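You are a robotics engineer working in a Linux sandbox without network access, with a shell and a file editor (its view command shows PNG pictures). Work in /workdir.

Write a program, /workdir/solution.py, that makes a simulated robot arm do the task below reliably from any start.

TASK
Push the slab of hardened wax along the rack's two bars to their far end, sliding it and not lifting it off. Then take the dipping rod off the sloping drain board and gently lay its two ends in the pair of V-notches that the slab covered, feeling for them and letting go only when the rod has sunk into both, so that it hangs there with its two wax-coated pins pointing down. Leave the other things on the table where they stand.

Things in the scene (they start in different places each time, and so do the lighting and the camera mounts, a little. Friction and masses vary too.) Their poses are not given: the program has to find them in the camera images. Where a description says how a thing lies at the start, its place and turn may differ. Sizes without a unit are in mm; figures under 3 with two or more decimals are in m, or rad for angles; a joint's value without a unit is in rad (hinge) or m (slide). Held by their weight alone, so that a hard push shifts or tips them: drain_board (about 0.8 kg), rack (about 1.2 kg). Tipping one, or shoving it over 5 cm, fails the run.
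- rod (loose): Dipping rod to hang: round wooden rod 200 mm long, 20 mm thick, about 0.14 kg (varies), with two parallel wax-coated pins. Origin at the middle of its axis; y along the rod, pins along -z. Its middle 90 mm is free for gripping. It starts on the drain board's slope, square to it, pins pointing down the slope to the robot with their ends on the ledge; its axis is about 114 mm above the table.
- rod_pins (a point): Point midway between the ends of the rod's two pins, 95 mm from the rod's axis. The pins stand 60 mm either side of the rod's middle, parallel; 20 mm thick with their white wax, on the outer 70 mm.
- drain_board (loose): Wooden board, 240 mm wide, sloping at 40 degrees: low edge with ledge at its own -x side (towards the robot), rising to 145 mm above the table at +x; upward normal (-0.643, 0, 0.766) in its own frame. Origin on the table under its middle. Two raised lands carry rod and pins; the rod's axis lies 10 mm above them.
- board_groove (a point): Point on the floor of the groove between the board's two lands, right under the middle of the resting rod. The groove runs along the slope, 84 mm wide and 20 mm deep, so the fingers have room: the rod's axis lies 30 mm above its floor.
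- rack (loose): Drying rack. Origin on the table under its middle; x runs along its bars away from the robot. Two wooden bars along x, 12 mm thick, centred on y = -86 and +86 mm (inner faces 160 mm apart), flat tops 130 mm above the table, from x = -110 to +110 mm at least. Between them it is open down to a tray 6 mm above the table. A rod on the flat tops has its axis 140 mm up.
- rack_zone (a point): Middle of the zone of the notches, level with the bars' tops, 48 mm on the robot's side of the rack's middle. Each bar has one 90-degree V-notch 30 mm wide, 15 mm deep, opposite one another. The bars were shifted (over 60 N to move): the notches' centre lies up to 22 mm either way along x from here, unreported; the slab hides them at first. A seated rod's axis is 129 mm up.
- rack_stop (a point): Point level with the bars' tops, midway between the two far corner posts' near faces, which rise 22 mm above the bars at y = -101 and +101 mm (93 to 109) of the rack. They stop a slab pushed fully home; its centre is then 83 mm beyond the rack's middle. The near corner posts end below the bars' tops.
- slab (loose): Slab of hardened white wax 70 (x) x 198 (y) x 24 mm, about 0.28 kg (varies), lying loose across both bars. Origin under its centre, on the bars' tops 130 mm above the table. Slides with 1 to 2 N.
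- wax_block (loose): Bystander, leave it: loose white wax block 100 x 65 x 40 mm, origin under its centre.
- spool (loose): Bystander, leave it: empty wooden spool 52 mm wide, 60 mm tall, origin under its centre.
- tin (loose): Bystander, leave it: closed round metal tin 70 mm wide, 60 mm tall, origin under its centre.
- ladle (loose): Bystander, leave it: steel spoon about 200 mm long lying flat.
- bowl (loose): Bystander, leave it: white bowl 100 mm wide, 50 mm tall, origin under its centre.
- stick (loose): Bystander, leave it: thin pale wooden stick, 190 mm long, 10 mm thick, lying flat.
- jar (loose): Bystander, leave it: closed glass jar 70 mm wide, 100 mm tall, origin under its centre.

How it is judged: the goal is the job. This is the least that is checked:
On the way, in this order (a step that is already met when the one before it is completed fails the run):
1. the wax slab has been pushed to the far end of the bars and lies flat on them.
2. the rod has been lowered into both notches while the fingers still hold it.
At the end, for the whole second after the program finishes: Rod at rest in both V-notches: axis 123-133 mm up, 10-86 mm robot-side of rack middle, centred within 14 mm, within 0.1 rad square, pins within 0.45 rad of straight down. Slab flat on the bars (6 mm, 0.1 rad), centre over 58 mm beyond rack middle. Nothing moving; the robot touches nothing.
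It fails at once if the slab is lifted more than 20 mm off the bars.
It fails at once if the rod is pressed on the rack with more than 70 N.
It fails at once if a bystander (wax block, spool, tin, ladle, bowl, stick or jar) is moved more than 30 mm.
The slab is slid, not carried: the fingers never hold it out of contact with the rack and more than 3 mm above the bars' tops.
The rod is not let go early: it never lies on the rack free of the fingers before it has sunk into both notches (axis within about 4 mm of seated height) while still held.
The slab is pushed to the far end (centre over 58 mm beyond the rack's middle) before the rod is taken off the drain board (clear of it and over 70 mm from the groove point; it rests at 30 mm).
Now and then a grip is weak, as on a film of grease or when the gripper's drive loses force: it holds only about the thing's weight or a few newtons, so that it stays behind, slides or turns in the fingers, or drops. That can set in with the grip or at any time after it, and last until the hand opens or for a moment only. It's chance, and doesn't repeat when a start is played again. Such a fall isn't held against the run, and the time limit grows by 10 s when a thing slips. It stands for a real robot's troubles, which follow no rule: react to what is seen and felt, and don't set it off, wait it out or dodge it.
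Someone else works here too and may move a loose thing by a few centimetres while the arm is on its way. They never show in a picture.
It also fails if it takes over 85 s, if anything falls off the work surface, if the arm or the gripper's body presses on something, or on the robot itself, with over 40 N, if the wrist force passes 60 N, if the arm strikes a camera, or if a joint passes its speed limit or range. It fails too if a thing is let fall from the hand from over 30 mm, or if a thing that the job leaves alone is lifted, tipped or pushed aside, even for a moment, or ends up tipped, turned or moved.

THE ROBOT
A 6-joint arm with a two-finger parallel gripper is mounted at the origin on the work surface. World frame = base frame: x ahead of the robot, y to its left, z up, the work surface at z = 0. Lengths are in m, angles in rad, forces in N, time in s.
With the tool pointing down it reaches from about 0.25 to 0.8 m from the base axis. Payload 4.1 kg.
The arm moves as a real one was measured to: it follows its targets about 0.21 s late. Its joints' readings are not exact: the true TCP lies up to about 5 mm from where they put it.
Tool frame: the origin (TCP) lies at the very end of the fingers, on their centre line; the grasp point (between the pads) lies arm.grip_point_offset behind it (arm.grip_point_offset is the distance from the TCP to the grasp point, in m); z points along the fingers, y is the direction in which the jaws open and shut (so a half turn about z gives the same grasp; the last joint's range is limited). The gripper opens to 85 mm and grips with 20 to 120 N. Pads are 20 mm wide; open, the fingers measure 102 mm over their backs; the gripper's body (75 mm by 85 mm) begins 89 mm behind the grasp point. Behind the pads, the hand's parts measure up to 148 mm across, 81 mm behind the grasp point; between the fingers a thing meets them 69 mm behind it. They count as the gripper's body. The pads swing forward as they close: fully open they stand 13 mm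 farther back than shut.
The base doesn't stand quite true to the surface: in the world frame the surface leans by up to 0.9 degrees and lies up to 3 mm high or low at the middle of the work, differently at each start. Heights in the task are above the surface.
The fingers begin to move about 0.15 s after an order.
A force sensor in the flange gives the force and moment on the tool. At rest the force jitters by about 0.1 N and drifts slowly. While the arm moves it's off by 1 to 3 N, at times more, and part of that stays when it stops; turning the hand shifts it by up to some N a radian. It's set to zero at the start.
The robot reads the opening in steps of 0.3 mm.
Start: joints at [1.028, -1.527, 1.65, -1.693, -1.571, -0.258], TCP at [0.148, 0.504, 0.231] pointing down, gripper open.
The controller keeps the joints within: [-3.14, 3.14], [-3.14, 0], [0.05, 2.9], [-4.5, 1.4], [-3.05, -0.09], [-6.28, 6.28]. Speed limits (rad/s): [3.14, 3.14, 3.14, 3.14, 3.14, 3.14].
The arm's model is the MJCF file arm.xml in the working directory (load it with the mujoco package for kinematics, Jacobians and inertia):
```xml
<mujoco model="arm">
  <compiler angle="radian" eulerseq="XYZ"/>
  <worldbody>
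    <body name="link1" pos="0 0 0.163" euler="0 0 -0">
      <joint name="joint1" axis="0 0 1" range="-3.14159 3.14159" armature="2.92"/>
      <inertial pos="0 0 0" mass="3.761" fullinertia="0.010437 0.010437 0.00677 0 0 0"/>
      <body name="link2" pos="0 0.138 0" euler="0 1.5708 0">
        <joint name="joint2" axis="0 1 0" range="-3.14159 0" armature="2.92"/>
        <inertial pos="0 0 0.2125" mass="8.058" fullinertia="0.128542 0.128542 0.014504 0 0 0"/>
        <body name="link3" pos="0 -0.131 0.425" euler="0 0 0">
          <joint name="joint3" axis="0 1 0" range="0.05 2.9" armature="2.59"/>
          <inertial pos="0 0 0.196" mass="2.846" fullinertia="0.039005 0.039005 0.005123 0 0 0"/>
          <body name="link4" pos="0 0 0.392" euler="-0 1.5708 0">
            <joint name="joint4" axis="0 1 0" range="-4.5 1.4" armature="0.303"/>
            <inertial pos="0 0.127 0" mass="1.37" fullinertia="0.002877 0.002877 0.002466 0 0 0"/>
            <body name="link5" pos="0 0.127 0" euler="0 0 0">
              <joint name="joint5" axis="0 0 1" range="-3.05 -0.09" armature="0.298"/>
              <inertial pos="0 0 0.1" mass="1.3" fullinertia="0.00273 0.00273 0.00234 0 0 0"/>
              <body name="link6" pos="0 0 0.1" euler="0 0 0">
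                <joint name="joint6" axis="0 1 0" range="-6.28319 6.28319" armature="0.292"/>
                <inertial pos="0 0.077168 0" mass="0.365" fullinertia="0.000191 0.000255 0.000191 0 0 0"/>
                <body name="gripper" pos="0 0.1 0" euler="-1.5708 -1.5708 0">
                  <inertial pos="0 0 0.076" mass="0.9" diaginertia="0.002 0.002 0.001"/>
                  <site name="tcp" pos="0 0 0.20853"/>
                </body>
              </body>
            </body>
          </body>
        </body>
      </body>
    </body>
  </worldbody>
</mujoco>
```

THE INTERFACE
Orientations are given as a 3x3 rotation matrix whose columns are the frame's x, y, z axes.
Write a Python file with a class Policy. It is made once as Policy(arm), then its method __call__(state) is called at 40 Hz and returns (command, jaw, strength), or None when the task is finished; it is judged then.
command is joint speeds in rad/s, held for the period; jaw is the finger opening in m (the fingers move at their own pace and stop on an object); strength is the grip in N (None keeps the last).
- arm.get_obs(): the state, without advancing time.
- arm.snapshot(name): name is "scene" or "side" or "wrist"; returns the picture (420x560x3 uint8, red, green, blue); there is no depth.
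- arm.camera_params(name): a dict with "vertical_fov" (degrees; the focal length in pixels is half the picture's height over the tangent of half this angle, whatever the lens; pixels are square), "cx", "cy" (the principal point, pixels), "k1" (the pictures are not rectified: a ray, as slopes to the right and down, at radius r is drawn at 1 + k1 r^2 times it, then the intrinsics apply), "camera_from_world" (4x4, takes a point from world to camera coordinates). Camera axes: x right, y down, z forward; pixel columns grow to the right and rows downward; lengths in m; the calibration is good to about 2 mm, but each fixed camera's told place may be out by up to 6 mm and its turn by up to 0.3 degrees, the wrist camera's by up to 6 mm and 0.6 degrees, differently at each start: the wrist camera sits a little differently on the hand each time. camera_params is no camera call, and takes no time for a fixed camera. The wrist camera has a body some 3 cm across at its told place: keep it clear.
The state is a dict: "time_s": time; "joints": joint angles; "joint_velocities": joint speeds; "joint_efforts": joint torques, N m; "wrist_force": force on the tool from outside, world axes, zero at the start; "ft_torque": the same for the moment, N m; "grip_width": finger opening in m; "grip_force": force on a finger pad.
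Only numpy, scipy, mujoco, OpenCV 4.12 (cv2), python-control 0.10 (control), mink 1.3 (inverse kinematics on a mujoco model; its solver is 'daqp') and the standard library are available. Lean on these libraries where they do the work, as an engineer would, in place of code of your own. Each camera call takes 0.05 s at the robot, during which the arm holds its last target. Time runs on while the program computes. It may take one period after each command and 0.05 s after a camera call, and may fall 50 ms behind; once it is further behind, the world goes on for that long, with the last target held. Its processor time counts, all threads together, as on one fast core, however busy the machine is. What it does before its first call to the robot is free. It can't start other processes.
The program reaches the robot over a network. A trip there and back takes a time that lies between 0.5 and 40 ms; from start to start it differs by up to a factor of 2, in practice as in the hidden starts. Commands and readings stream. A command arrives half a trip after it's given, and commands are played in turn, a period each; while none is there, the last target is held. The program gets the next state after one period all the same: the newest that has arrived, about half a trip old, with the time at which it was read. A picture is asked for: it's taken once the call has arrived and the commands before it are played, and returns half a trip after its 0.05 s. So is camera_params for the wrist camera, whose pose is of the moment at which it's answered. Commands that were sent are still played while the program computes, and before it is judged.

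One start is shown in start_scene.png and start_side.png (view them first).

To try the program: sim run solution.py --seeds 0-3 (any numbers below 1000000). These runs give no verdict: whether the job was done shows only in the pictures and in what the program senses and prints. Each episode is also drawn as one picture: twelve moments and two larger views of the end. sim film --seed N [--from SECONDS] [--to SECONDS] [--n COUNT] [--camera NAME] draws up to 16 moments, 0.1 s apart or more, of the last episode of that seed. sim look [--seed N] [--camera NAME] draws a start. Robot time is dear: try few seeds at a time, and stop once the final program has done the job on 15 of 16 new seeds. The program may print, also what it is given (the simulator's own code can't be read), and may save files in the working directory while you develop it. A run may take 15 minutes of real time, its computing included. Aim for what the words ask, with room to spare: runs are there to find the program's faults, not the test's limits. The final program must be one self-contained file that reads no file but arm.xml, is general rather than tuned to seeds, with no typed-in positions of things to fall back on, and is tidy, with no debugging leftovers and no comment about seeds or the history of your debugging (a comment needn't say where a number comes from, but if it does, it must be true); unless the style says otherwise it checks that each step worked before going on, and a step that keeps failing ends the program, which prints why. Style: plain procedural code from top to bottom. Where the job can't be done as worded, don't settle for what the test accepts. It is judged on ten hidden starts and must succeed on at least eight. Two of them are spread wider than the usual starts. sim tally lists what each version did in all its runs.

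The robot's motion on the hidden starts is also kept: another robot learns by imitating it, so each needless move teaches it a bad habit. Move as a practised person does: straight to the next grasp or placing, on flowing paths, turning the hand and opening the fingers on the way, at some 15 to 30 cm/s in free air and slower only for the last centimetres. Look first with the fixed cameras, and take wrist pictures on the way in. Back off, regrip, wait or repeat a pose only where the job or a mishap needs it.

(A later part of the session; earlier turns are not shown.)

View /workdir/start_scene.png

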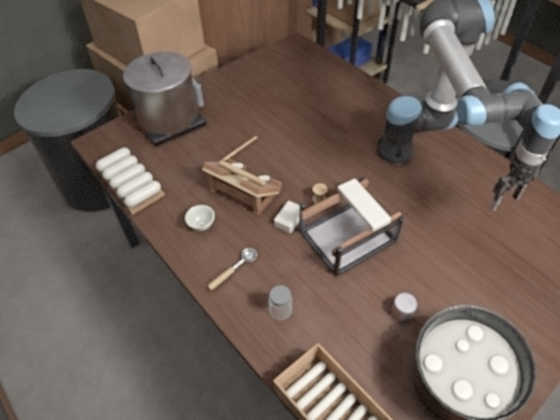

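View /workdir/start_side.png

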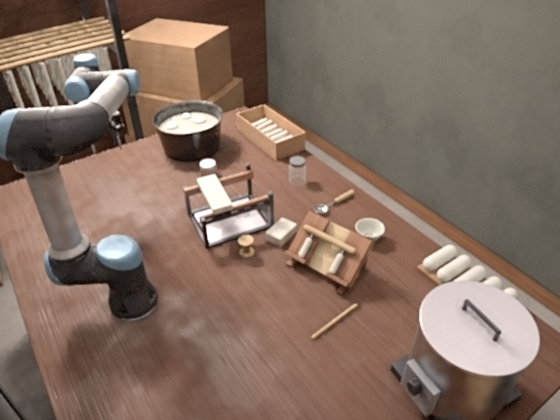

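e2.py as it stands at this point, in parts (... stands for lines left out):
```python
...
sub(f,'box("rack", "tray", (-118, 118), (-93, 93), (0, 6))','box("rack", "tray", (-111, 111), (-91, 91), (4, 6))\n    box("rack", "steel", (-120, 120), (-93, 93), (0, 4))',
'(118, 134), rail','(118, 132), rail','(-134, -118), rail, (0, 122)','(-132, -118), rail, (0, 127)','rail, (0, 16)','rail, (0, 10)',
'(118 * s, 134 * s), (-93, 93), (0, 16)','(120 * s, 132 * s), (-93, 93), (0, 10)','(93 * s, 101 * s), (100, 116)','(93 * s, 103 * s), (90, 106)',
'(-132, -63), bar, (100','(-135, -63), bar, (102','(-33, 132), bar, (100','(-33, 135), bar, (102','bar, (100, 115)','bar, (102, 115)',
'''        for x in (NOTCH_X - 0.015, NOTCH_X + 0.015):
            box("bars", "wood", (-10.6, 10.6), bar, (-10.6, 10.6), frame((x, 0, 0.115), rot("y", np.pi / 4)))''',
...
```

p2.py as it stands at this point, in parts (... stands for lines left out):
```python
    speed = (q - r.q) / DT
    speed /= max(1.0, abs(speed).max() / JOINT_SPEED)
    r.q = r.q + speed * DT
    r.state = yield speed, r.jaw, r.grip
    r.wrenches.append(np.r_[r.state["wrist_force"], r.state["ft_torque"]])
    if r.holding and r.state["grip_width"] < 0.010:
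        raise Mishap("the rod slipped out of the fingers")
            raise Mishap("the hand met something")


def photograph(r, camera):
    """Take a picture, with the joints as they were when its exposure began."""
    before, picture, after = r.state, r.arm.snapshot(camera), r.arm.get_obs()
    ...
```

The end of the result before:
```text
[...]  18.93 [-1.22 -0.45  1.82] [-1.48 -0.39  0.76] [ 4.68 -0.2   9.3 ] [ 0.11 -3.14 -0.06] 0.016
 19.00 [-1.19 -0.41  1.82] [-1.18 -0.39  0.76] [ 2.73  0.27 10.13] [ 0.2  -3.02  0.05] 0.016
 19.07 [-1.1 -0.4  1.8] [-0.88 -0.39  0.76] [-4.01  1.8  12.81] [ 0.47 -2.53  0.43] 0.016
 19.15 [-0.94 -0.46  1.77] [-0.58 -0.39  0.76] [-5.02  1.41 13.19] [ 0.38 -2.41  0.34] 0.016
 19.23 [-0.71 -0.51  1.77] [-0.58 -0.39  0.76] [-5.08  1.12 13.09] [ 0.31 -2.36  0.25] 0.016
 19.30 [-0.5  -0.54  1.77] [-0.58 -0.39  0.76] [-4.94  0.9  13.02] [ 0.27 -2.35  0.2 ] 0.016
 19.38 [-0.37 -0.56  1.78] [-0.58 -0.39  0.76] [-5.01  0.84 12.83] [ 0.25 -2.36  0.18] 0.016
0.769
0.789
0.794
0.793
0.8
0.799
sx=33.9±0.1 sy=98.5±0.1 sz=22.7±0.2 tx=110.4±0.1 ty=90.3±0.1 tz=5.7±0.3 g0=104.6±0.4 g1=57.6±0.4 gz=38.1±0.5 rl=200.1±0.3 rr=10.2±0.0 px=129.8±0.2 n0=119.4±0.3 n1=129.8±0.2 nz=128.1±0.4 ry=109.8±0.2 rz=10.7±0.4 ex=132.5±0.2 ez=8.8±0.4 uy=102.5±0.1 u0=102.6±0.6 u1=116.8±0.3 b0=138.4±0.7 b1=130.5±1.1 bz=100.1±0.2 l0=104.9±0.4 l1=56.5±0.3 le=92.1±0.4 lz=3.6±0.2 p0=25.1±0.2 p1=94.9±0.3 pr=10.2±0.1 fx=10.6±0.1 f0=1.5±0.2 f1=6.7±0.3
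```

```bash
cd /workdir; cat > e7.py <<'E'
from ed import *
f='p1.py'
sub(f,'(-35, 35), (-99, 99), (0, 24)','(-34.3, 34.3), (-98.5, 98.5), (0, 23)','(-111, 111), (-91, 91)','(-110, 110), (-90, 90)','(-105, 60), (-120, 120), (-40, -30)','(-107, 55), (-120, 120), (-38, -30)',
'(118, 132), rail','(118.5, 130), rail','(-132, -118), rail, (0, 127)','(-130, -118.5), rail, (0, 128)','(-118, 118), rail','(-119, 119), rail','(-118, 118), (93 * s, 105 * s), (84, 104)','(-119, 119), (92 * s, 102.5 * s), (102, 117)',
'(-135, -63), bar, (102','(-137, -63), bar, (100','(-33, 135), bar, (102','(-33, 132), bar, (100','bar, (102, 115)','bar, (100, 115)','(-105, 60), land','(-107, 55), land','(-105, -95)','(-107, -95)',
'(-10, 10), (0, 6.5 * s)','(-10.5, 10.5), (1.2 * s, 6.7 * s)','weight = 0.7 * clarity','weight = trust * clarity','    total = np.zeros(len(w.cov))\n','    total, trust = np.zeros(len(w.cov)), 0.4 if view.camera == "wrist" else 0.15\n',
'(0.5, 5, 1, 10, 10, 5))','(0.5, 5, 1.5, 10, 10, 5))',
'def loosen(','''def attach(w, name, parent, doubt):
    T, w.parent[name] = pose(w, name), parent
    set_pose(w, name, T)
    forget(w, name, doubt)


def loosen(''')
between(f,'def places_coloured','def calibrate_wrist','''def agreement(w, views, names):
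    return np.mean([match(w, view, names, np.zeros((1, 3)), margin=0.003, stride=1)[0] for view in views])


def places_coloured(w, views, points, material, blur, count):
    """Those of the points at which two views show most nearly the colour of the material."""
    unlike = []
    wanted = PALETTE[MATERIALS.index(material)] - PALETTE[MATERIALS.index("table")]
    for view in views:
        uv = pixels(w, view, points).round().astype(int)
        inside = uv.clip(0, np.array(view.picture.shape[1::-1]) - 1)
        seen = cv2.blur(view.colour, (blur, blur))[inside[:, 1], inside[:, 0]]
        error = np.square(seen - np.median(seen, axis=0) - wanted) @ (0.36, 1, 1)
        unlike.append(np.where((uv == inside).all(axis=1), error, np.inf))
    return points[np.argsort(np.sort(unlike, axis=0)[:2].sum(axis=0))[:count]]


''')
open(f,'a').write('''

def refine_rod(w, views):
    """From a rough idea of the rod's axis, find its pose. Returns how well that agrees with the views."""
    still = np.zeros((1, 3))
    for axis in (0, 2):
        R = pose(w, "rod")[:3, :3]
        shifts = grid(span(0.009, 0.003), span(0.03, 0.006), span(0.009, 0.003)) @ R.T
        search(w, views, ["rod"], shifts, turns_about(R[:, axis], 0.1, 0.05), margin=0.004, stride=1)
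    axis = pose(w, "rod")[:3, 1]
    search(w, views, ROD, np.outer(span(0.03, 0.005), axis), turns_about(axis, 3.1, 0.155), stride=2)
    search(w, views, ROD, still, turns_about(axis, 0.08, 0.04), margin=0.003, stride=1)
    return agreement(w, views, ROD)


def hunt_rod(w, views, near):
    """Find the rod in any attitude in the region round a point."""
    region = grid(span(0.32, 0.008), span(0.32, 0.008), np.arange(0.01, 0.175, 0.008)) + (near[0], near[1], 0)
    places = places_coloured(w, views, region, "rod", 3, 900)
    rough = []
    parts, w.parts = w.parts, [part for part in w.parts if part.body == "rod"]
    for yaw, pitch in itertools.product(np.arange(0, np.pi, np.pi / 20), (-0.7, -0.45, -0.2, 0, 0.2, 0.45, 0.7)):
        set_pose(w, "rod", frame((near[0], near[1], 0.06), rot("zx", yaw, pitch)))
        rough.append((search(w, views, ["rod"], places - (near[0], near[1], 0.06), margin=0.008), w.local["rod"]))
    w.parts = parts
    tried, fine = [], []
    for _, T in sorted(rough, key=lambda trial: -trial[0]):
        if len(tried) < 6 and all(np.linalg.norm(T[:3, 3] - S[:3, 3]) > 0.03 or abs(T[:3, 1] @ S[:3, 1]) < 0.8
                                  for S in tried):
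            tried.append(T)
            w.local["rod"] = T
            fine.append((refine_rod(w, views), w.local["rod"]))
            dbg('hunt', _, fine[-1][0], _xy(pose(w, "rod")))  #DBG
    score, w.local["rod"] = max(fine, key=lambda trial: trial[0])
    return score
''')
f='p2.py'
between(f,'def look(','class Policy','''def look(r, names):
    """Correct the poses of a group of bodies from a wrist picture, following it if it has been moved."""
    w, view = r.w, photograph(r, "wrist")
    before = pose(w, names[0])
    shifts = grid(span(0.066, 0.006), span(0.066, 0.006))
    scores = match(w, view, names, shifts, stride=2) - 2 * np.linalg.norm(shifts, axis=1)
    shift = shifts[scores.argmax()]
    dbg('look', names[0], scores.max(), shift * 1e3)  #DBG
    if scores.max() < 0.35 or np.linalg.norm(shift) > 0.018:
        yield from brake(r)
        view, shift = photograph(r, "wrist"), 0
        views = [view, photograph(r, "scene"), photograph(r, "side")]
        search(w, views, names, grid(span(0.09, 0.008), span(0.09, 0.008)), turns_about(UP, 0.4, 0.08), margin=0.007)
        if search(w, [view], names, grid(span(0.015, 0.003), span(0.015, 0.003)), turns_about(UP, 0.06, 0.02)) < 0.25:
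            set_pose(w, names[0], before)
            raise Mishap(f"the wrist camera does not show the {names[0]}")
        loosen(w, names[0], (0, 0, 0, 0, 0, 40))
        print(f"found the {names[0]} {np.linalg.norm((pose(w, names[0]) - before)[:3, 3]) * 1000:.0f} mm away")
    search(w, [view], names, shift + grid(span(0.006, 0.001), span(0.006, 0.001)), margin=0.002, stride=2)
    doubt = 1 + 1000 * np.linalg.norm((pose(w, names[0]) - before)[:3, 3])
    loosen(w, names[0], (doubt, doubt, 1, 1, 1, 8))
    loosen(w, "hand", (0.3, 0.3, 0.3, 1, 1, 1))
    yield from tick(r)
    fit(w, view, names, (6, 3, 2))
    yield from tick(r)
    return view


def approach(r, goal, check, level, rise=0.0):
    """Travel at the level and come down towards goal(), which check() corrects twice on the way in.

    Returns with the last stroke still under way. The hand only climbs for the first rise seconds.
    """
    for _ in range(3):
        over = np.r_[goal()[:2], level, goal()[3:]]
        duration = travel_time(np.r_[r.goal[:2], level, r.goal[3:]], over)
        stroke(r, over, 0.5 + 4 * abs(level - r.target[2]), axes=[2])
        stroke(r, over, duration, delay=rise)
        yield from run_for(r, time_left(r) - 0.4)
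        for last in (False, True):
            yield from check(r)
            change = abs(goal() - r.goal)
            if change[:2].max() > 0.018 or change[3:].max() > 0.12:
                yield from brake(r)
                break
            if last:
                stroke(r, goal(), max(0.4, change[2] * 20))
                return
            stroke(r, goal(), 0.9 + 3.5 * change[2], delay=0.1 if r.holding else 0, axes=[2])
            stroke(r, goal(), 0.5)
            while forward(r.w, r.state["joints"])[2, 3] > r.goal[2] + 0.065 and r.strokes:
                yield from run_for(r, DT, limit=8)
        rise = 0.0
    raise Mishap("the goal keeps moving")


def back_off(r):
    """After a mishap, stop and rise clear of everything."""
    halt(r)
    height = max(0.02, 0.25 - r.goal[2])
    stroke(r, raised(r.goal, height), 0.5 + 4 * height)
    yield from run_for(r, time_left(r) - 0.2, limit=np.inf)


# ---------------------------------------------------------------- pushing the slab

def pushing_pose(r, slab_x):
    """The open fingers side by side against the near face of a slab centred at slab_x."""
    tips = frame((slab_x - SLAB_HALF - PAD_HALF, 0, BAR_TOP + 0.003), rot("z", np.pi / 2) @ DOWN)
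    return aim(r, pose(r.w, "rack") @ tips @ frame((0, 0, pad_retreat(OPEN))))


def look_at_slab(r):
    w = r.w
    view = yield from look(r, ["rack", "bars"])
    along = pose(w, "rack")[:3, :3].T
    shifts = grid(span(0.06, 0.004), span(0.012, 0.004))
    scores = match(w, view, ["slab"], shifts @ along, stride=1)
    here = scores[abs(shifts[:, 0]) < 0.006].max()
    dbg('slab', here, scores.max(), shifts[scores.argmax()] * 1e3)  #DBG
    if here < max(0.3, scores.max() - 0.2):
        search(w, [view, photograph(r, "scene"), photograph(r, "side")], ["slab"],
               grid(span(0.15, 0.004), span(0.024, 0.004)) @ along, turns_about(UP, 0.3, 0.06), stride=2)
        loosen(w, "slab", (5, 5, 0, 0, 0, 40))
    fit(w, view, ["slab"], (5, 3, 2))


def push_slab(r):
    w = r.w

    def behind_slab():
        return pushing_pose(r, w.local["slab"][0, 3] - 0.016 - 0.05 * abs(heading(w.local["slab"])))

    yield from approach(r, behind_slab, look_at_slab, level=0.235)
    yield from run_for(r, time_left(r) - 0.25, limit=7)
    stroke(r, pushing_pose(r, SLAB_HOME - 0.0015), 1.7)
    try:
        yield from run_for(r, time_left(r) + 0.1, limit=6)
    except Mishap:
        halt(r)
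        yield from run_for(r, 0.15, limit=np.inf)
    reached = (r.goal - pushing_pose(r, 0))[:3] @ pose(w, "rack")[:3, 0]
    if reached > w.local["slab"][0, 3]:
        w.local["slab"] = frame((reached, w.local["slab"][1, 3], BAR_TOP))
    loosen(w, "slab", (2, 1, 0, 0, 0, 10))
    loosen(w, "bars", (3, 0, 0, 0, 0, 0))

    # The picture taken while drawing away shows the slab and, from straight above, the notches.
    stroke(r, pushing_pose(r, reached - 0.012), 0.45)
    stroke(r, raised(r.goal, 0.1), 0.8, delay=0.08)
    yield from run_for(r, 0.35, limit=np.inf)
    yield from look_at_slab(r)
    if w.local["slab"][0, 3] < SLAB_HOME - 0.01:
        raise Mishap("the slab stopped short of the far end")


# ---------------------------------------------------------------- choosing how to hold the rod

def seat_pose(w):
    """The rod's pose when it hangs in the notches."""
    return pose(w, "bars") @ frame((NOTCH_X, 0, SEATED))


def arm_room(w, T):
    """The least gap between the arm's own parts with the hand at T; negative if T is out of reach."""
    goal = to_vector(T)
    bearing = np.arctan2(goal[1], goal[0]) - 0.3
    q = np.array([bearing, -1.6, 2.0, -1.97, -np.pi / 2, bearing - np.pi / 2 - goal[3]])
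    for share in (0.5, 1):
        q = inverse(w, to_frame(goal * (1, 1, 1, 1, share, share)), q)
        if q is None or (q < JOINT_LOW + 0.1).any() or (q > JOINT_HIGH - (0.1, 0.1, 0.08, 0.1, 0.3, 0.1)).any():
            return -1.0
    links = {name: (np.linspace(a, b, 12), radius) for name, (a, b, radius) in link_capsules(w).items()}
    links["camera"] = (T @ w.local["wrist"])[None, :3, 3], 0.025
    pairs = [*itertools.product(("base", "shoulder", "upper_arm"), ("wrist1", "wrist2", "wrist3", "palm", "camera")),
             ("base", "forearm"), ("forearm", "camera")]
    return min(cdist(links[a][0], links[b][0]).min() - links[a][1] - links[b][1] for a, b in pairs)


def hand_room(w, T):
    """The least gap between the hand at T, opened to pass round the rod, and the table, rack, slab and board."""
    bodies = {name: pose(w, name) for name in RACK + ["board"]}
    points = np.vstack([apply(T, outline + (0, side * NARROW / 2, -abs(side) * pad_retreat(NARROW)))
                        for side, outline in w.hand_outline.items()])
    room = apply(np.linalg.inv(pose(w, "table")), points)[:, 2].min()
    for part in w.parts:
        if part.body in bodies and np.linalg.norm((bodies[part.body] - T)[:2, 3]) < 0.28:
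            outside = (abs(apply(np.linalg.inv(bodies[part.body] @ part.T), points)) - part.size).clip(0)
            room = min(room, np.sqrt(np.einsum("ij,ij->i", outside, outside).min()))
    return room


def least_swing(w, grasp, room):
    """How far from straight down the pins must stay for the hand to fit, when laying the rod in with this grasp."""
    tilt = -to_vector(grasp)[4]
    for allowed in (min(max(tilt, -0.2), 1.05), *(t for t in (0.85, 0.7, 0.5, 0.3) if t < tilt)):
        T = seat_pose(w) @ frame(R=rot("y", tilt - allowed)) @ grasp
        if arm_room(w, T) > room and hand_room(w, T) > 0.003:
            return tilt - allowed
    return None


def plan_grasp(r):
    """Choose the hand's pose in the rod's frame.

    The angle between fingers and pins becomes the hand's tilt at the rack, where a large tilt folds the
    arm up. So take the smallest angle that the fingers have room for, and lean along the rod if need be.
    """
    w, rod = r.w, pose(r.w, "rod")
    options = []
    for flip, angle, lean in itertools.product((0, np.pi), np.radians(range(-5, 140, 5)),
                                               np.radians((0, -12, 12, -22, 22, -30, 30))):
        R = rot("zyx", flip, -angle, lean)
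        x_axis, _, z_axis = (rod[:3, :3] @ R).T
        if z_axis[2] > 0.7:
            turn = abs(np.arctan2(x_axis[1], x_axis[0]))
            cost = 2 * abs(x_axis[2] - 0.08) + abs(lean) + 0.1 * turn
            options += [(cost + 20 * abs(along) + 100 * (HOLD - depth), flip, angle, lean, along, depth)
                        for along in (0, -0.012, 0.012, -0.024, 0.024) for depth in (HOLD, 0.0075)]
    best, swings = (np.inf,), {}
    for cost, flip, angle, lean, along, depth in sorted(options)[:400]:
        if cost >= best[0]:
            break
        if r.strokes:
            yield from tick(r)
        flipped = frame(R=rot("z", flip))
        grasp = frame((0, along, 0), rot("yx", -angle, lean) @ DOWN) @ frame((0, 0, depth))
        if hand_room(w, rod @ flipped @ grasp) > 0.002 and arm_room(w, rod @ flipped @ grasp) > 0.02:
            if (angle, lean) not in swings:
                swings[angle, lean] = least_swing(w, grasp, room=0.045)
            if swings[angle, lean] is not None:
                total = cost + 5 * max(0.0, swings[angle, lean] - max(0.0, angle - 1.05))
                best = min(best, (total, flipped, grasp), key=lambda option: option[0])
    if np.isinf(best[0]):
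        raise Mishap("the fingers have no room to take the rod")
    dbg('grasp', best[0], _xy(best[2] @ frame(R=DOWN)))  #DBG
    w.local["rod"] = w.local["rod"] @ best[1]
    return best[2]


# ---------------------------------------------------------------- taking the rod

def find_rod(r):
    """Find the rod anew after it was dropped, missed or left askew, with the hand turned down above it."""
    w = r.w
    near = pose(w, "rod")[:3, 3]
    above = np.r_[near[0], near[1] - 0.04, 0.3, 0, 0, 0]
    stroke(r, above, travel_time(r.goal, above))
    yield from run_for(r, time_left(r) + 0.2)
    views = [photograph(r, camera) for camera in ("scene", "side", "wrist")]
    attach(w, "rod", "table", (0,) * 6)
    for names in (RACK, ["board"]):
        before, score = w.local[names[0]], search(w, views[:2], names, np.zeros((1, 3)))
        shifts = grid(span(0.06, 0.004), span(0.06, 0.004))
        if search(w, views[:2], names, shifts, turns_about(UP, 0.2, 0.05)) < score + 0.08:
            w.local[names[0]] = before
    if refine_rod(w, views) < 0.6 and hunt_rod(w, views, near) < 0.3:
        set_pose(w, "rod", frame(near))
        raise Mishap("the rod is not to be seen")
    forget(w, "rod", (5, 5, 5, 60, 100, 60))
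    for view in views:
        fit(w, view, ROD, (5, 3, 2))


def look_at_rod(r):
    w = r.w
    view = (yield from look(r, BOARD)) if w.parent["rod"] == "board" else photograph(r, "wrist")
    loosen(w, "rod", (0.5, 1, 1, 5, 5, 5))
    found = fit(w, view, ROD, (8, 4, 2))
    if found["rod"] < 0.3 or found["rod"] + found["pins"] < 0.8:
        raise Mishap("the rod is not where it was")


def take_rod(r):
    w = r.w
    grasp = yield from plan_grasp(r)
    r.jaw, r.grip = NARROW, SOFT_GRIP
    yield from approach(r, lambda: aim(r, pose(w, "rod") @ grasp), look_at_rod, level=0.225)
    yield from run_for(r, time_left(r) - 0.05, limit=6)
    r.jaw = 0.0
    for _ in range(30):
        yield from tick(r)
        if r.state["grip_force"] > SOFT_GRIP / 2:
            break
    if not EMPTY < r.state["grip_width"] < 0.025:
        raise Mishap("the fingers did not close on the rod")
    w.local["arm"] = forward(w, r.state["joints"])
    attach(w, "rod", "hand", (1, 1, 1, 8, 40, 8))
    w.local["rod"][1, 3], r.holding = 0, True


# ---------------------------------------------------------------- hanging the rod

def look_at_rack_and_rod(r):
    """Correct the rack's pose, and the rod's in the fingers, where it may have slid or turned."""
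    w = r.w
    view = yield from look(r, RACK)
    loosen(w, "rod", (0.5, 1, 0.5, 3, 40, 3))
    found = fit(w, view, ROD, (10, 4, 2))
    if min(found.values()) > 0.45:
        return
    print("the rod has shifted in the fingers")
    yield from brake(r)
    views = [photograph(r, camera) for camera in ("scene", "side", "wrist")]
    stage(w, views[-1])
    axes = pose(w, "hand")[:3, :3]
    search(w, views, ["rod"], grid(span(0.04, 0.005), [0], span(0.024, 0.003)) @ axes.T,
           turns_about(axes[:, 1], 0.7, 0.07), stride=1)
    if refine_rod(w, views) < 0.25:
        raise Failure("the rod cannot be made out in the fingers")
    forget(w, "rod", (4, 4, 4, 50, 100, 50))
    for view in views:
        fit(w, view, ROD, (5, 3, 2))
    choose_swing(r)


def choose_swing(r):
    r.swing = least_swing(r.w, np.linalg.inv(r.w.local["rod"]), room=0.025)
    if r.swing is None:
        raise Failure("the notches cannot be reached with the rod as it is held")


def hanging_pose(r):
    return aim(r, seat_pose(r.w) @ frame(R=rot("y", r.swing)) @ np.linalg.inv(r.w.local["rod"]))


def rod_in_seat(r):
    """The rod's present pose, relative to where it should hang."""
    r.w.local["arm"] = forward(r.w, r.state["joints"])
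    return np.linalg.solve(seat_pose(r.w), pose(r.w, "rod"))


def feel_for_notches(r):
    """Lower the rod under a few newtons, giving way to the notches' flanks, until both its ends bear evenly."""
    w, axes = r.w, seat_pose(r.w)[:3, :3]
    r.strokes, r.goal = [], r.target
    free, touched, way, steady = wrench(r, 4), False, 0.0, 0
    for _ in range(round(12 / DT)):
        x, _, height = rod_in_seat(r)[:3, 3]
        if not touched:
            free = np.mean(r.wrenches[-11:-5], axis=0)
            touched = (wrench(r) - free)[2] > (1.2 if height < 0.005 else 2.5)
        load = (wrench(r) - free) * touched
        lever = pose(w, "rod")[:3, 3] - apply(pose(w, "hand"), (0, 0, -MOMENT_ORIGIN))
        force, moment = load[:3] @ axes, (load[3:] - np.cross(lever, load[:3])) @ axes
        dbg('  feel', np.r_[x, height] * 1e3, force, moment)  #DBG
        even = abs(force[0]) < 0.4 * force[2] and max(abs(moment[[0, 2]])) < 0.055 * force[2]
        steady = steady + 1 if force[2] > 3 and even and height < 0.004 else 0
        if steady >= 5 or height < -0.005:      # the latter if the rod, borne by the notches, slides in the fingers
            halt(r)
            return

        slide = 0.0004 * force[0]
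        if touched and height > 0.004:          # high on a flank or on the flat tops: search along the bars
            in_zone = w.local["bars"][0, 3] + x
            if force[2] > 2 and abs(force[0]) > (0.9 if way else 0.25) * force[2]:
                way = np.sign(force[0])
            elif not way or abs(in_zone) > 0.03:
                way = -np.sign(in_zone)
            slide = way * (0.01 if height > 0.009 else 0.005)
        r.goal = r.goal + DT * np.r_[slide * axes[:, 0], 0.05 * moment[2], 0, 0.05 * moment[0]]
        # The target leads the hand: by its speed times the arm's lag when free, by the force's deflection in touch.
        lead = 0.0011 * max(1 - force[2] / 8, -0.5) + (0 if touched else 0.35 * max(0.0, height - 0.004))
        r.goal[2] = to_vector(w.local["arm"])[2] - lead
        yield from tick(r)
    raise Mishap("the rod does not sink into both notches")


def lay_rod_in(r):
    r.grip = FIRM_GRIP
    choose_swing(r)
    level = 0.265
    rise = np.interp(level - r.goal[2], (0.03, 0.15, 0.26), (0, 0.4, 1.0))
    if np.linalg.norm(rod_in_seat(r)[:3, 3]) < 0.02:
        level, rise = r.goal[2] + 0.03, 0.3
    yield from approach(r, lambda: raised(hanging_pose(r), 0.008), look_at_rack_and_rod, level, rise)
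    while r.strokes and rod_in_seat(r)[2, 3] > 0.018:
        yield from run_for(r, DT, limit=7)
    yield from feel_for_notches(r)
    yield from look_at_rack_and_rod(r)
    ends = apply(rod_in_seat(r), [(0, -0.086, 0), (0, 0.086, 0)])
    dbg('ends', ends.ravel() * 1e3)  #DBG
    if abs(ends[:, 0]).max() > 0.006 or ends[:, 2].max() > 0.005:
        raise Mishap("the rod does not lie in both notches")


def let_go(r):
    """Open the fingers, draw them back, and check how the rod hangs."""
    w = r.w
    w.local["arm"] = forward(w, r.state["joints"])
    attach(w, "rod", "bars", (2, 2, 2, 10, 100, 10))
    r.holding, r.jaw = False, NARROW + 0.006
    yield from run_for(r, 0.15, limit=np.inf)
    stroke(r, raised(to_vector(to_frame(r.goal) @ frame((0, 0, -0.06))), 0.012), 0.7)
    yield from run_for(r, time_left(r) + (0.15 if abs(r.swing) < 0.15 else 2.0), limit=np.inf)
    found = fit(w, photograph(r, "wrist"), ROD, (10, 4, 2))
    hanging = rod_in_seat(r)
    dbg('FINAL', _xy(hanging), _xy(w.local["slab"]))  #DBG
    if min(found.values()) < 0.4 or not hangs_well(hanging):
        raise Mishap("the rod does not hang as it should")


def hangs_well(T):
    return (abs(T[:3, 3]) < (0.006, 0.01, 0.005)).all() and abs(T[1, 1]) > np.cos(0.05) and T[2, 2] > np.cos(0.2)


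def hang_rod(r):
    if not r.holding:
        if r.rod_lost:
            yield from find_rod(r)
            if r.laid_in and hangs_well(rod_in_seat(r)):
                return
        r.rod_lost, r.laid_in = True, False
        yield from take_rod(r)
    yield from lay_rod_in(r)
    r.laid_in = True
    yield from let_go(r)


# ---------------------------------------------------------------- the job

def persist(r, step, tries):
    for attempt in range(tries):
        try:
            if attempt:
                yield from back_off(r)
            return (yield from step(r))
        except Mishap as mishap:
            print(f"{step.__name__}: {mishap}")
    raise Failure(f"{step.__name__} failed {tries} times")


def do_task(arm, w, state):
    start = to_vector(forward(w, state["joints"]))
    r = SimpleNamespace(arm=arm, w=w, state=state, q=np.array(state["joints"]), goal=start, target=start,
                        strokes=[], clock=0.0, jaw=OPEN, grip=SOFT_GRIP, squeeze=SOFT_GRIP, wrenches=[np.zeros(6)],
                        holding=False, rod_lost=False, laid_in=False, swing=0.0)
    w.local["arm"] = forward(w, state["joints"])
    for camera in ("scene", "side", "wrist"):
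        told = arm.camera_params(camera)
        w.lens[camera] = SimpleNamespace(focal=float(210 / np.tan(np.radians(told["vertical_fov"]) / 2)),
                                         **{key: float(told[key]) for key in ("cx", "cy", "k1")})
        set_pose(w, camera, np.linalg.inv(told["camera_from_world"]))
    calibrate_wrist(w, photograph(r, "wrist"))
    survey(w, [photograph(r, "scene"), photograph(r, "side")])
    yield from persist(r, push_slab, tries=3)
    yield from persist(r, hang_rod, tries=6)
    print("the slab is at the far end and the rod hangs in the notches")


''')
sub(f,'    r.state = yield speed, r.jaw, r.grip\n','    r.squeeze = min(r.grip, r.squeeze + 60 * DT)\n    r.state = yield speed, r.jaw, r.squeeze\n',
'''< 0.010:
''','''< EMPTY:
        r.w.local["arm"], r.holding = forward(r.w, r.state["joints"]), False
        attach(r.w, "rod", "table", (0,) * 6)
''','def photograph(','''def brake(r):
    """Drop the strokes and come smoothly to rest."""
    before = r.target
    yield from tick(r)
    step, r.strokes, r.goal = r.target - before, [], r.target
    for share in (0.8, 0.6, 0.4, 0.2, 0, 0, 0, 0):
        r.goal = r.goal + share * step
        yield from tick(r)


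def photograph(''','''    halt(r)
    height = max(0.02, 0.25 - r.goal[2])
    stroke(r, raised(r.goal, height), 0.5 + 4 * height)''','''    halt(r)
    if not r.holding:
        r.jaw = max(r.jaw, NARROW)
    height = max(0.02, 0.25 - r.goal[2])
    stroke(r, raised(r.goal, height), 0.5 + 4 * height)''')
sub('p1.py','SLOPE = np','EMPTY = 0.010           # a smaller opening means that the rod is not between the fingers\nPAD_HALF = 0.010\nMOMENT_ORIGIN = 0.315   # how far behind the TCP lies the point about which the moment is read\nSLOPE = np')
sub('p1.py','    agreement = np.clip','    likely = np.clip','    agreement[~','    likely[~','* agreement[:, 1:-1]','* likely[:, 1:-1]')
E
python e7.py; python go.py 0,3,4,5; cat data/r0.txt; grep -E 'PRINT|grasp|ends|FINAL|look|slab 0' data/r[345].txt
```

```text
seed 0: ran (20.74 s, 0.46 s of it while the program computed)
  peaks (forces smoothed over 0.04 s; joint_speed as a share of its limit): {'wrist_N': 13.8, 'joint_speed': 0.76}
  printed:
    hang_rod: the hand met something
    the slab is at the far end and the rod hangs in the notches
seed 3: ran (17.85 s, 0.28 s of it while the program computed)
  peaks (forces smoothed over 0.04 s; joint_speed as a share of its limit): {'wrist_N': 9.72, 'joint_speed': 0.73}
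  printed:
    the slab is at the far end and the rod hangs in the notches
seed 4: ran (19.32 s, 0.39 s of it while the program computed)
  peaks (forces smoothed over 0.04 s; joint_speed as a share of its limit): {'wrist_N': 9.15, 'joint_speed': 0.76}
  printed:
    the slab is at the far end and the rod hangs in the notches
seed 5: ran (19.21 s, 0.24 s of it while the program computed)
  peaks (forces smoothed over 0.04 s; joint_speed as a share of its limit): {'wrist_N': 11.74, 'joint_speed': 0.66}
  printed:
    hang_rod: the hand met something
    the slab is at the far end and the rod hangs in the notches
seed 0 drawn, picture: /workdir/pics/film_25_0.png
seed 3 drawn, picture: /workdir/pics/film_25_3.png
seed 4 drawn, picture: /workdir/pics/film_25_4.png
seed 5 drawn, picture: /workdir/pics/film_25_5.png
4 run
  0.06 fit 0 wrist {'left': 0.44, 'right': 0.74} hand [0. 0. 0.]
  0.17 fit 1 scene {'rack': 0.85, 'bars': 0.88, 'slab': 0.68} rack[ 464.8 -198.1    0.1    5.1] bars[17.1] slab[-49.9  -1.  130.   -0.3] hand [0. 0. 0.]
  0.17 fit 2 side {'rack': 0.87, 'bars': 0.71, 'slab': 0.98} rack[ 466.4 -199.1    0.3    5.2] bars[18.3] slab[-47.6  -1.7 130.   -0.6] hand [0. 0. 0.]
  0.17 rack 0.630 [array([0.85, 0.88, 0.68]), array([0.87, 0.71, 0.98])]
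  0.17 fit 1 scene {'board': 0.72, 'pins': 1.0, 'rod': 0.53} board[477.3  89.2   0.9 -25.2] rod[ -0.   -0.5 114.    0.   50.    0. ] hand [0. 0. 0.]
  0.17 fit 2 side {'board': 0.75, 'pins': 0.6, 'rod': 0.75} board[477.7  89.    1.  -25. ] rod[ -0.2   0.1 113.9   0.   50.    0. ] hand [0. 0. 0.]
  0.17 board 0.530 [array([0.72, 1.  , 0.53]), array([0.75, 0.6 , 0.75])]
  3.31 look rack 0.845 [ 6. -6.  0.]
  3.33 fit 3 wrist {'rack': 0.79, 'bars': 0.89} rack[ 472.4 -203.4   -0.7    4.9] bars[17.7] hand [-0.  -0.  -0.3]
  3.36 slab 0.953 0.953 [4. 0. 0.]
  3.36 fit 3 wrist {'slab': 0.73} slab[-47.6  -2.8 130.   -1. ] hand [-0.  -0.  -0.3]
  4.07 look rack 0.884 [0. 0. 0.]
  4.09 fit 4 wrist {'rack': 0.8, 'bars': 0.85} rack[ 472.3 -202.4   -1.1    4.8] bars[17.7] hand [-0.1 -0.  -0.3]
  4.12 slab 0.978 0.978 [4. 0. 0.]
  4.12 fit 4 wrist {'slab': 0.79} slab[-47.2  -3.4 130.   -1.2] hand [-0.1 -0.  -0.4]
  6.62 look rack 0.712 [0. 0. 0.]
  6.65 fit 5 wrist {'rack': 0.98, 'bars': 0.99} rack[ 471.8 -201.6   -1.5    4.9] bars[16.6] hand [-0.1 -0.1 -0.4]
  6.67 slab 0.239 0.719 [12. -4.  0.]
  6.80 fit 5 wrist {'slab': 0.09} slab[ 73.5  -2.1 130.    0.1] hand [-0.1 -0.1 -0.4]
  6.97 grasp 0.050 [ 10.6   0.   -7.5   0.  -55.    0. ]
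  9.03 look board 0.840 [ 6. -6.  0.]
  9.05 fit 8 wrist {'board': 0.9, 'pins': 0.91, 'rod': 0.77} board[486.1  84.8   0.6 -25. ] rod[ -0.1   3.1 113.9   0.   50.    0.1] hand [-0.1 -0.1 -0.3]
  9.07 fit 8 wrist {'rod': 0.78, 'pins': 0.91} rod[ -0.1   3.1 113.9   0.1  50.1   0.2] hand [-0.1 -0.1 -0.3]
  9.83 look board 0.801 [0. 0. 0.]
  9.86 fit 9 wrist {'board': 0.91, 'pins': 0.83, 'rod': 0.77} board[486.2  85.3   0.7 -25.1] rod[ -0.    3.1 113.8   0.1  50.    0.2] hand [-0.   0.  -0.3]
  9.88 fit 9 wrist {'rod': 0.77, 'pins': 0.83} rod[ -0.    3.1 113.8   0.1  50.1   0.3] hand [-0.   0.  -0.3]
 10.78 PRINT hang_rod: the hand met something
 12.85 look rack 0.784 [6. 0. 0.]
 12.88 fit 10 wrist {'rack': 0.78, 'bars': 0.68, 'slab': 0.58} rack[ 473.5 -201.4   -0.7    5. ] bars[16.6] slab[ 76.8  -2.9 130.   -1.7] hand [ 0.  -0.6 -0.3]
 12.90 fit 10 wrist {'rod': 0.89, 'pins': 0.88} rod[  0.1  -0.1 -12.3  90.  -54.8 180. ] hand [ 0.  -0.6 -0.3]
 13.91 look rack 0.966 [0. 0. 0.]
 13.93 fit 11 wrist {'rack': 0.98, 'bars': 0.81, 'slab': 0.9} rack[ 472.6 -199.8   -0.6    5. ] bars[16.7] slab[ 77.7  -2.5 130.   -1. ] hand [-0.1 -0.8 -0.3]
 13.96 fit 11 wrist {'rod': 0.7, 'pins': 0.92} rod[   0.2   -0.4  -12.2   89.9  -54.4 -180. ] hand [-0.1 -0.8 -0.3]
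 14.33   feel [ 0.24 17.9 ] [0. 0. 0.] [0. 0. 0.]
 14.36   feel [ 0.2  16.27] [0. 0. 0.] [0. 0. 0.]
 14.38   feel [ 0.15 14.83] [0. 0. 0.] [0. 0. 0.]
 14.41   feel [ 0.1  13.65] [0. 0. 0.] [0. 0. 0.]
 14.43   feel [ 0.06 12.82] [0. 0. 0.] [0. 0. 0.]
 14.46   feel [ 0.04 12.3 ] [0. 0. 0.] [0. 0. 0.]
 14.48   feel [ 0.03 11.82] [0. 0. 0.] [0. 0. 0.]
 14.51   feel [ 0.01 11.37] [0. 0. 0.] [0. 0. 0.]
 14.53   feel [-0.   10.92] [0. 0. 0.] [0. 0. 0.]
 14.56   feel [-0.02 10.48] [0. 0. 0.] [0. 0. 0.]
 14.58   feel [-0.03 10.06] [0. 0. 0.] [0. 0. 0.]
 14.61   feel [-0.03  9.65] [0. 0. 0.] [0. 0. 0.]
 14.63   feel [-0.04  9.26] [0. 0. 0.] [0. 0. 0.]
 14.66   feel [-0.05  8.89] [0. 0. 0.] [0. 0. 0.]
 14.68   feel [-0.05  8.53] [0. 0. 0.] [0. 0. 0.]
 14.71   feel [-0.05  8.19] [0. 0. 0.] [0. 0. 0.]
 14.73   feel [-0.06  7.86] [0. 0. 0.] [0. 0. 0.]
 14.76   feel [-0.06  7.54] [0. 0. 0.] [0. 0. 0.]
 14.78   feel [-0.06  7.24] [0. 0. 0.] [0. 0. 0.]
 14.81   feel [-0.07  6.95] [0. 0. 0.] [0. 0. 0.]
 14.83   feel [-0.07  6.68] [0. 0. 0.] [0. 0. 0.]
 14.86   feel [-0.07  6.42] [0. 0. 0.] [0. 0. 0.]
 14.88   feel [-0.07  6.16] [0. 0. 0.] [0. 0. 0.]
 14.91   feel [-0.07  5.92] [0. 0. 0.] [0. 0. 0.]
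 14.93   feel [-0.07  5.68] [0. 0. 0.] [0. 0. 0.]
 14.96   feel [-0.07  5.46] [0. 0. 0.] [0. 0. 0.]
 14.98   feel [-0.07  5.25] [0. 0. 0.] [0. 0. 0.]
 15.01   feel [-0.07  5.05] [0. 0. 0.] [0. 0. 0.]
 15.03   feel [-0.07  4.85] [0. 0. 0.] [0. 0. 0.]
 15.06   feel [-0.07  4.66] [0. 0. 0.] [0. 0. 0.]
 15.08   feel [-0.07  4.48] [0. 0. 0.] [0. 0. 0.]
 15.11   feel [-0.07  4.31] [0. 0. 0.] [0. 0. 0.]
 15.13   feel [-0.07  4.14] [0. 0. 0.] [0. 0. 0.]
 15.16   feel [-0.07  3.99] [0. 0. 0.] [0. 0. 0.]
 15.18   feel [-0.07  3.85] [0. 0. 0.] [0. 0. 0.]
 15.21   feel [-0.07  3.71] [0. 0. 0.] [0. 0. 0.]
 15.23   feel [-0.07  3.59] [0. 0. 0.] [0. 0. 0.]
 15.26   feel [-0.07  3.44] [0. 0. 0.] [0. 0. 0.]
 15.28   feel [-0.07  3.3 ] [0. 0. 0.] [0. 0. 0.]
 15.31   feel [-0.07  3.17] [0. 0. 0.] [0. 0. 0.]
 15.33   feel [-0.07  3.04] [0. 0. 0.] [0. 0. 0.]
 15.36   feel [-0.06  2.91] [0. 0. 0.] [0. 0. 0.]
 15.38   feel [-0.06  2.77] [0. 0. 0.] [0. 0. 0.]
 15.41   feel [-0.07  2.64] [0. 0. 0.] [0. 0. 0.]
 15.43   feel [-0.06  2.51] [0. 0. 0.] [0. 0. 0.]
 15.46   feel [-0.06  2.38] [0. 0. 0.] [0. 0. 0.]
 15.48   feel [-0.06  2.24] [0. 0. 0.] [0. 0. 0.]
 15.51   feel [-0.06  2.11] [0. 0. 0.] [0. 0. 0.]
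 15.53   feel [-0.06  1.98] [0. 0. 0.] [0. 0. 0.]
 15.56   feel [-0.06  1.84] [0. 0. 0.] [0. 0. 0.]
 15.58   feel [-0.06  1.71] [0. 0. 0.] [0. 0. 0.]
 15.61   feel [-0.06  1.58] [0. 0. 0.] [0. 0. 0.]
 15.63   feel [-0.06  1.45] [0. 0. 0.] [0. 0. 0.]
 15.66   feel [-0.06  1.32] [0. 0. 0.] [0. 0. 0.]
 15.68   feel [-0.06  1.19] [0. 0. 0.] [0. 0. 0.]
 15.71   feel [-0.05  1.06] [0. 0. 0.] [0. 0. 0.]
 15.73   feel [-0.04  0.97] [-0.64  0.7   1.79] [-0.02  0.13 -0.06]
 15.76   feel [-0.01  0.92] [-2.82  1.61  4.  ] [-0.01  0.13 -0.06]
 15.78   feel [0.02 0.87] [-3.99  2.21  5.47] [-0.01  0.12 -0.06]
 15.81   feel [0.06 0.84] [-4.23  2.19  6.32] [ 0.02  0.07 -0.04]
 15.83   feel [0.08 0.81] [-4.57  2.23  7.01] [ 0.01  0.06 -0.05]
 15.86   feel [0.09 0.79] [-4.7   2.32  7.32] [ 0.    0.04 -0.08]
 15.88   feel [0.09 0.79] [-4.67  2.33  7.39] [ 0.01  0.02 -0.06]
 15.91   feel [0.08 0.79] [-4.43  2.38  7.19] [-0.02  0.01 -0.09]
 15.93   feel [0.05 0.8 ] [-3.75  2.01  6.68] [-0.04  0.05 -0.1 ]
 15.96   feel [0.02 0.8 ] [-2.91  1.25  5.85] [-0.02  0.06 -0.07]
 15.98   feel [-0.03  0.8 ] [-2.26  0.79  4.84] [-0.03  0.02 -0.08]
 16.01   feel [-0.07  0.78] [-1.88  0.52  4.09] [-0.04  0.04 -0.08]
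 16.03   feel [-0.12  0.74] [-1.59  0.23  3.59] [-0.01  0.07 -0.05]
 16.06   feel [-0.17  0.71] [-1.27  0.05  3.12] [ 0.01  0.07 -0.04]
 16.08   feel [-0.21  0.67] [-1.27  0.01  2.91] [ 0.02  0.04 -0.02]
 16.11   feel [-0.24  0.63] [-1.45  0.07  3.01] [ 0.02  0.   -0.02]
 16.13   feel [-0.26  0.59] [-1.7   0.27  3.41] [ 0.    0.   -0.05]
 16.16   feel [-0.28  0.56] [-1.91  0.54  3.91] [-0.03  0.02 -0.07]
 16.18   feel [-0.29  0.53] [-2.25  0.69  4.46] [-0.03  0.01 -0.06]
 16.21   feel [-0.29  0.51] [-2.63  0.79  5.06] [-0.01  0.   -0.04]
 16.23   feel [-0.3   0.48] [-2.82  1.06  5.56] [-0.01  0.02 -0.06]
 16.26   feel [-0.31  0.46] [-3.    1.24  5.92] [-0.03  0.05 -0.09]
 16.28   feel [-0.33  0.45] [-3.24  1.23  5.93] [-0.03  0.   -0.07]
 16.31   feel [-0.35  0.43] [-3.26  0.92  5.85] [ 0.01 -0.01 -0.02]
 16.33   feel [-0.37  0.42] [-3.05  0.7   5.75] [ 0.02  0.04 -0.01]
 16.36   feel [-0.4  0.4] [-2.72  0.69  5.41] [-0.02  0.06 -0.05]
 16.38   feel [-0.44  0.38] [-2.49  0.51  4.98] [-0.01  0.05 -0.05]
 16.41   feel [-0.48  0.35] [-2.4   0.32  4.56] [ 0.01  0.03 -0.04]
 16.43   feel [-0.51  0.33] [-2.22  0.11  4.3 ] [ 0.03  0.03 -0.01]
 16.46   feel [-0.55  0.3 ] [-1.97  0.    4.08] [ 0.04  0.04 -0.01]
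 16.48   feel [-0.58  0.27] [-1.81  0.09  3.85] [ 0.03  0.05 -0.02]
 16.51   feel [-0.61  0.24] [-1.84  0.25  3.82] [ 0.01  0.03 -0.05]
 16.53   feel [-0.63  0.21] [-1.96  0.36  4.09] [-0.    0.03 -0.07]
 16.56   feel [-0.65  0.19] [-2.04  0.36  4.37] [ 0.01  0.04 -0.05]
 16.58   feel [-0.67  0.16] [-2.05  0.46  4.59] [ 0.01  0.05 -0.05]
 16.61   feel [-0.68  0.13] [-2.13  0.64  4.78] [-0.01  0.04 -0.07]
 16.63   feel [-0.7   0.11] [-2.31  0.67  5.01] [ 0.    0.03 -0.05]
 16.66   feel [-0.71  0.08] [-2.53  0.7   5.29] [ 0.    0.06 -0.04]
 16.68   feel [-0.73  0.07] [-2.68  0.8   5.2 ] [-0.01  0.01 -0.08]
 16.71   feel [-0.76  0.05] [-2.6   0.83  5.18] [-0.02  0.02 -0.1 ]
 16.73   feel [-0.78  0.03] [-2.37  0.83  5.3 ] [-0.03  0.08 -0.11]
 16.76   feel [-0.8   0.01] [-2.4   0.79  5.07] [-0.03  0.03 -0.11]
 16.78   feel [-0.83 -0.01] [-2.4   0.62  4.83] [-0.01  0.01 -0.08]
 16.81   feel [-0.86 -0.03] [-2.34  0.59  4.67] [-0.02 -0.01 -0.08]
 16.83   feel [-0.88 -0.06] [-2.27  0.6   4.41] [-0.02 -0.03 -0.11]
 16.86   feel [-0.91 -0.08] [-2.13  0.44  4.38] [ 0.01  0.02 -0.07]
 16.88   feel [-0.94 -0.11] [-1.96  0.32  4.45] [ 0.02  0.06 -0.04]
 16.91   feel [-0.96 -0.14] [-1.82  0.28  4.52] [ 0.03  0.08 -0.03]
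 16.93   feel [-0.98 -0.16] [-1.84  0.29  4.64] [ 0.03  0.09 -0.02]
 16.96   feel [-1.   -0.18] [-2.05  0.33  4.69] [ 0.03  0.05 -0.03]
 16.98   feel [-1.02 -0.21] [-2.08  0.42  4.87] [ 0.02  0.07 -0.04]
 17.01   feel [-1.04 -0.23] [-2.03  0.37  5.  ] [ 0.03  0.09 -0.03]
 17.03   feel [-1.06 -0.25] [-2.2   0.34  5.07] [ 0.04  0.07 -0.02]
 17.06   feel [-1.08 -0.27] [-2.24  0.47  5.21] [ 0.02  0.09 -0.05]
 17.08   feel [-1.1  -0.29] [-2.19  0.5   5.25] [ 0.02  0.11 -0.05]
 17.11   feel [-1.12 -0.31] [-2.21  0.47  5.26] [ 0.02  0.11 -0.05]
 17.13   feel [-1.15 -0.33] [-2.22  0.45  5.15] [ 0.02  0.09 -0.05]
 17.16   feel [-1.17 -0.35] [-2.26  0.41  5.02] [ 0.01  0.08 -0.04]
 17.18   feel [-1.19 -0.37] [-2.32  0.35  4.81] [ 0.02  0.06 -0.03]
 17.21   feel [-1.22 -0.39] [-2.15  0.31  4.53] [ 0.02  0.03 -0.03]
 17.23   feel [-1.24 -0.42] [-2.03  0.18  4.6 ] [ 0.05  0.05 -0.01]
 17.26   feel [-1.26 -0.43] [-2.02  0.17  4.7 ] [ 0.05  0.08 -0.01]
 17.28   feel [-1.29 -0.46] [-2.06  0.38  4.61] [ 0.01  0.08 -0.05]
 17.31   feel [-1.31 -0.48] [-2.3   0.39  4.58] [ 0.01  0.03 -0.04]
 17.33   feel [-1.32 -0.5 ] [-2.4   0.34  4.58] [ 0.03 -0.   -0.02]
 17.36   feel [-1.35 -0.53] [-2.43  0.28  4.68] [ 0.05  0.01 -0.01]
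 17.38   feel [-1.36 -0.55] [-2.34  0.2   4.8 ] [0.05 0.04 0.02]
 17.41   feel [-1.39 -0.57] [-2.18  0.27  4.82] [0.03 0.06 0.01]
 17.43   feel [-1.4 -0.6] [-2.27  0.28  4.81] [0.04 0.02 0.01]
 17.46   feel [-1.42 -0.61] [-2.41  0.3   4.88] [ 0.04  0.01 -0.  ]
 17.48   feel [-1.45 -0.63] [-2.45  0.31  4.83] [ 0.03 -0.01 -0.  ]
 17.51   feel [-1.47 -0.65] [-2.49  0.1   4.78] [ 0.07 -0.01  0.05]
 17.53   feel [-1.49 -0.68] [-2.49  0.03  4.63] [ 0.08 -0.03  0.04]
 17.56   feel [-1.52 -0.7 ] [-2.56  0.08  4.51] [ 0.08 -0.06  0.03]
 17.58   feel [-1.54 -0.73] [-2.6   0.07  4.59] [ 0.07 -0.05  0.02]
 17.61   feel [-1.57 -0.75] [-2.47  0.26  4.67] [ 0.02 -0.03 -0.03]
 17.63   feel [-1.59 -0.77] [-2.38  0.3   4.56] [ 0.02 -0.04 -0.04]
 17.66   feel [-1.61 -0.8 ] [-2.47  0.23  4.52] [ 0.04 -0.05 -0.01]
 17.68   feel [-1.64 -0.83] [-2.62  0.27  4.63] [ 0.04 -0.05 -0.01]
 17.71   feel [-1.66 -0.85] [-2.66  0.19  4.56] [ 0.06 -0.08  0.01]
 17.73   feel [-1.69 -0.88] [-2.6   0.23  4.44] [ 0.06 -0.09  0.01]
 17.76   feel [-1.71 -0.91] [-2.53  0.35  4.57] [ 0.03 -0.06 -0.02]
 17.78   feel [-1.73 -0.93] [-2.52  0.28  4.67] [ 0.05 -0.04 -0.01]
 17.81   feel [-1.76 -0.95] [-2.53  0.32  4.56] [ 0.05 -0.05 -0.02]
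 17.83   feel [-1.78 -0.98] [-2.6   0.45  4.55] [ 0.02 -0.06 -0.04]
 17.86   feel [-1.81 -1.01] [-2.5   0.49  4.52] [ 0.01 -0.07 -0.06]
 17.88   feel [-1.83 -1.03] [-2.48  0.43  4.51] [ 0.02 -0.06 -0.06]
 17.91   feel [-1.86 -1.05] [-2.62  0.38  4.56] [ 0.02 -0.06 -0.04]
 17.93   feel [-1.88 -1.08] [-2.47  0.38  4.72] [ 0.02 -0.02 -0.05]
 17.96   feel [-1.9  -1.09] [-2.18  0.24  4.8 ] [ 0.04  0.   -0.04]
 17.98   feel [-1.93 -1.11] [-2.02  0.14  4.73] [ 0.05 -0.03 -0.03]
 18.01   feel [-1.94 -1.12] [-1.68  0.05  4.81] [ 0.05 -0.01 -0.02]
 18.03   feel [-1.96 -1.13] [-0.99 -0.1   4.85] [ 0.05  0.05 -0.01]
 18.06   feel [-1.97 -1.14] [-0.34 -0.25  4.57] [ 0.06  0.02 -0.01]
 18.08   feel [-1.98 -1.14] [ 0.21 -0.38  4.29] [ 0.05 -0.01 -0.01]
 18.11   feel [-2.   -1.15] [ 0.72 -0.42  4.25] [ 0.03  0.01 -0.03]
 18.17 look rack 0.857 [6. 0. 0.]
 18.19 fit 12 wrist {'rack': 0.75, 'bars': 0.75, 'slab': 0.95} rack[ 473.7 -199.8   -0.5    5. ] bars[16.6] slab[ 78.2  -2.7 130.   -0.7] hand [-0.1 -0.8 -0.3]
 18.22 fit 12 wrist {'rod': 0.96, 'pins': 0.88} rod[   0.3    0.   -12.2   89.9  -55.  -179.9] hand [-0.1 -0.8 -0.3]
 18.22 ends [ -3.08 -85.94  -0.97  -2.54  86.06  -0.78]
 19.27 fit 13 wrist {'rod': 0.96, 'pins': 0.8} rod[-50.7   0.  128.5  -0.2   0.5   0.1] hand [-0.1 -0.8 -0.3]
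 19.27 FINAL [-2.7  0.  -0.5 -0.2  0.5  0.1] [ 78.1  -2.7 130.   -0.7   0.    0. ]
 19.27 PRINT the slab is at the far end and the rod hangs in the notches
data/r3.txt:  2.18 look rack 0.728 [0. 0. 0.]
data/r3.txt:  2.23 slab 0.389 0.400 [ 12. -12.   0.]
data/r3.txt:  2.97 look rack 0.906 [0. 0. 0.]
data/r3.txt:  3.02 slab 0.926 0.926 [4. 0. 0.]
data/r3.txt:  5.53 look rack 0.729 [0. 0. 0.]
data/r3.txt:  5.58 slab 0.751 0.751 [4. 0. 0.]
data/r3.txt:  5.60 grasp 0.049 [ 10.6   0.   -7.5   0.  -55.    0. ]
data/r3.txt:  7.19 look board 0.696 [-6.  0.  0.]
data/r3.txt:  8.03 look board 0.799 [0. 0. 0.]
data/r3.txt: 10.96 look rack 0.962 [-6.  0.  0.]
data/r3.txt: 12.04 look rack 0.973 [0. 0. 0.]
data/r3.txt: 15.28 look rack 0.846 [0. 0. 0.]
data/r3.txt: 15.32 ends [ -0.71 -85.69   0.03  -0.87  86.31   0.37]
data/r3.txt: 16.39 FINAL [-0.7  0.5  0.3  0.1  0.3  0.1] [ 82.2  -0.2 130.    0.1   0.    0. ]
data/r3.txt: 16.39 PRINT the slab is at the far end and the rod hangs in the notches
data/r4.txt:  3.48 look rack 0.867 [ 6. -6.  0.]
data/r4.txt:  3.53 slab 0.303 0.439 [-48.   4.   0.]
data/r4.txt:  4.22 look rack 0.888 [0. 0. 0.]
data/r4.txt:  4.27 slab 0.725 0.725 [0. 0. 0.]
data/r4.txt:  6.79 look rack 0.725 [0. 0. 0.]
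data/r4.txt:  6.84 slab 0.716 0.716 [4. 0. 0.]
data/r4.txt:  6.87 grasp 0.039 [ 10.6   0.   -7.5   0.  -55.    0. ]
data/r4.txt:  9.00 look board 0.866 [6. 0. 0.]
data/r4.txt:  9.80 look board 0.800 [0. 0. 0.]
data/r4.txt: 13.13 look rack 0.946 [0. 0. 0.]
data/r4.txt: 14.16 look rack 0.947 [0. 0. 0.]
data/r4.txt: 16.76 look rack 0.752 [6. 0. 0.]
data/r4.txt: 16.81 ends [ -2.58 -86.24   1.15  -3.24  85.75   1.51]
data/r4.txt: 17.87 FINAL [-2.8 -0.4  1.3  0.2  0.7  0.3] [ 81.7   2.9 130.    0.3   0.    0. ]
data/r4.txt: 17.87 PRINT the slab is at the far end and the rod hangs in the notches
data/r5.txt:  2.08 look rack 0.802 [6. 0. 0.]
data/r5.txt:  2.13 slab 0.336 0.500 [12. -4.  0.]
data/r5.txt:  2.79 look rack 0.841 [0. 0. 0.]
data/r5.txt:  2.84 slab 0.647 0.700 [12.  8.  0.]
data/r5.txt:  5.39 look rack 0.676 [0. 6. 0.]
data/r5.txt:  5.44 slab 0.406 0.492 [ 8. -4.  0.]
data/r5.txt:  5.47 grasp 0.036 [ 10.6   0.   -7.5   0.  -55.    0. ]
data/r5.txt:  7.47 look board 0.709 [ 0. -6.  0.]
data/r5.txt:  8.28 look board 0.832 [0. 0. 0.]
data/r5.txt:  9.57 PRINT hang_rod: the hand met something
data/r5.txt: 12.46 look rack 0.929 [0. 0. 0.]
data/r5.txt: 13.46 look rack 0.971 [0. 0. 0.]
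data/r5.txt: 16.64 look rack 0.724 [0. 0. 0.]
data/r5.txt: 16.69 ends [ -0.83 -85.17   0.28  -1.59  86.83   0.67]
data/r5.txt: 17.74 FINAL [-0.8  0.9  0.5  0.2  0.3  0.3] [ 81.4   2.6 130.   -0.    0.    0. ]
data/r5.txt: 17.74 PRINT the slab is at the far end and the rod hangs in the notches
```

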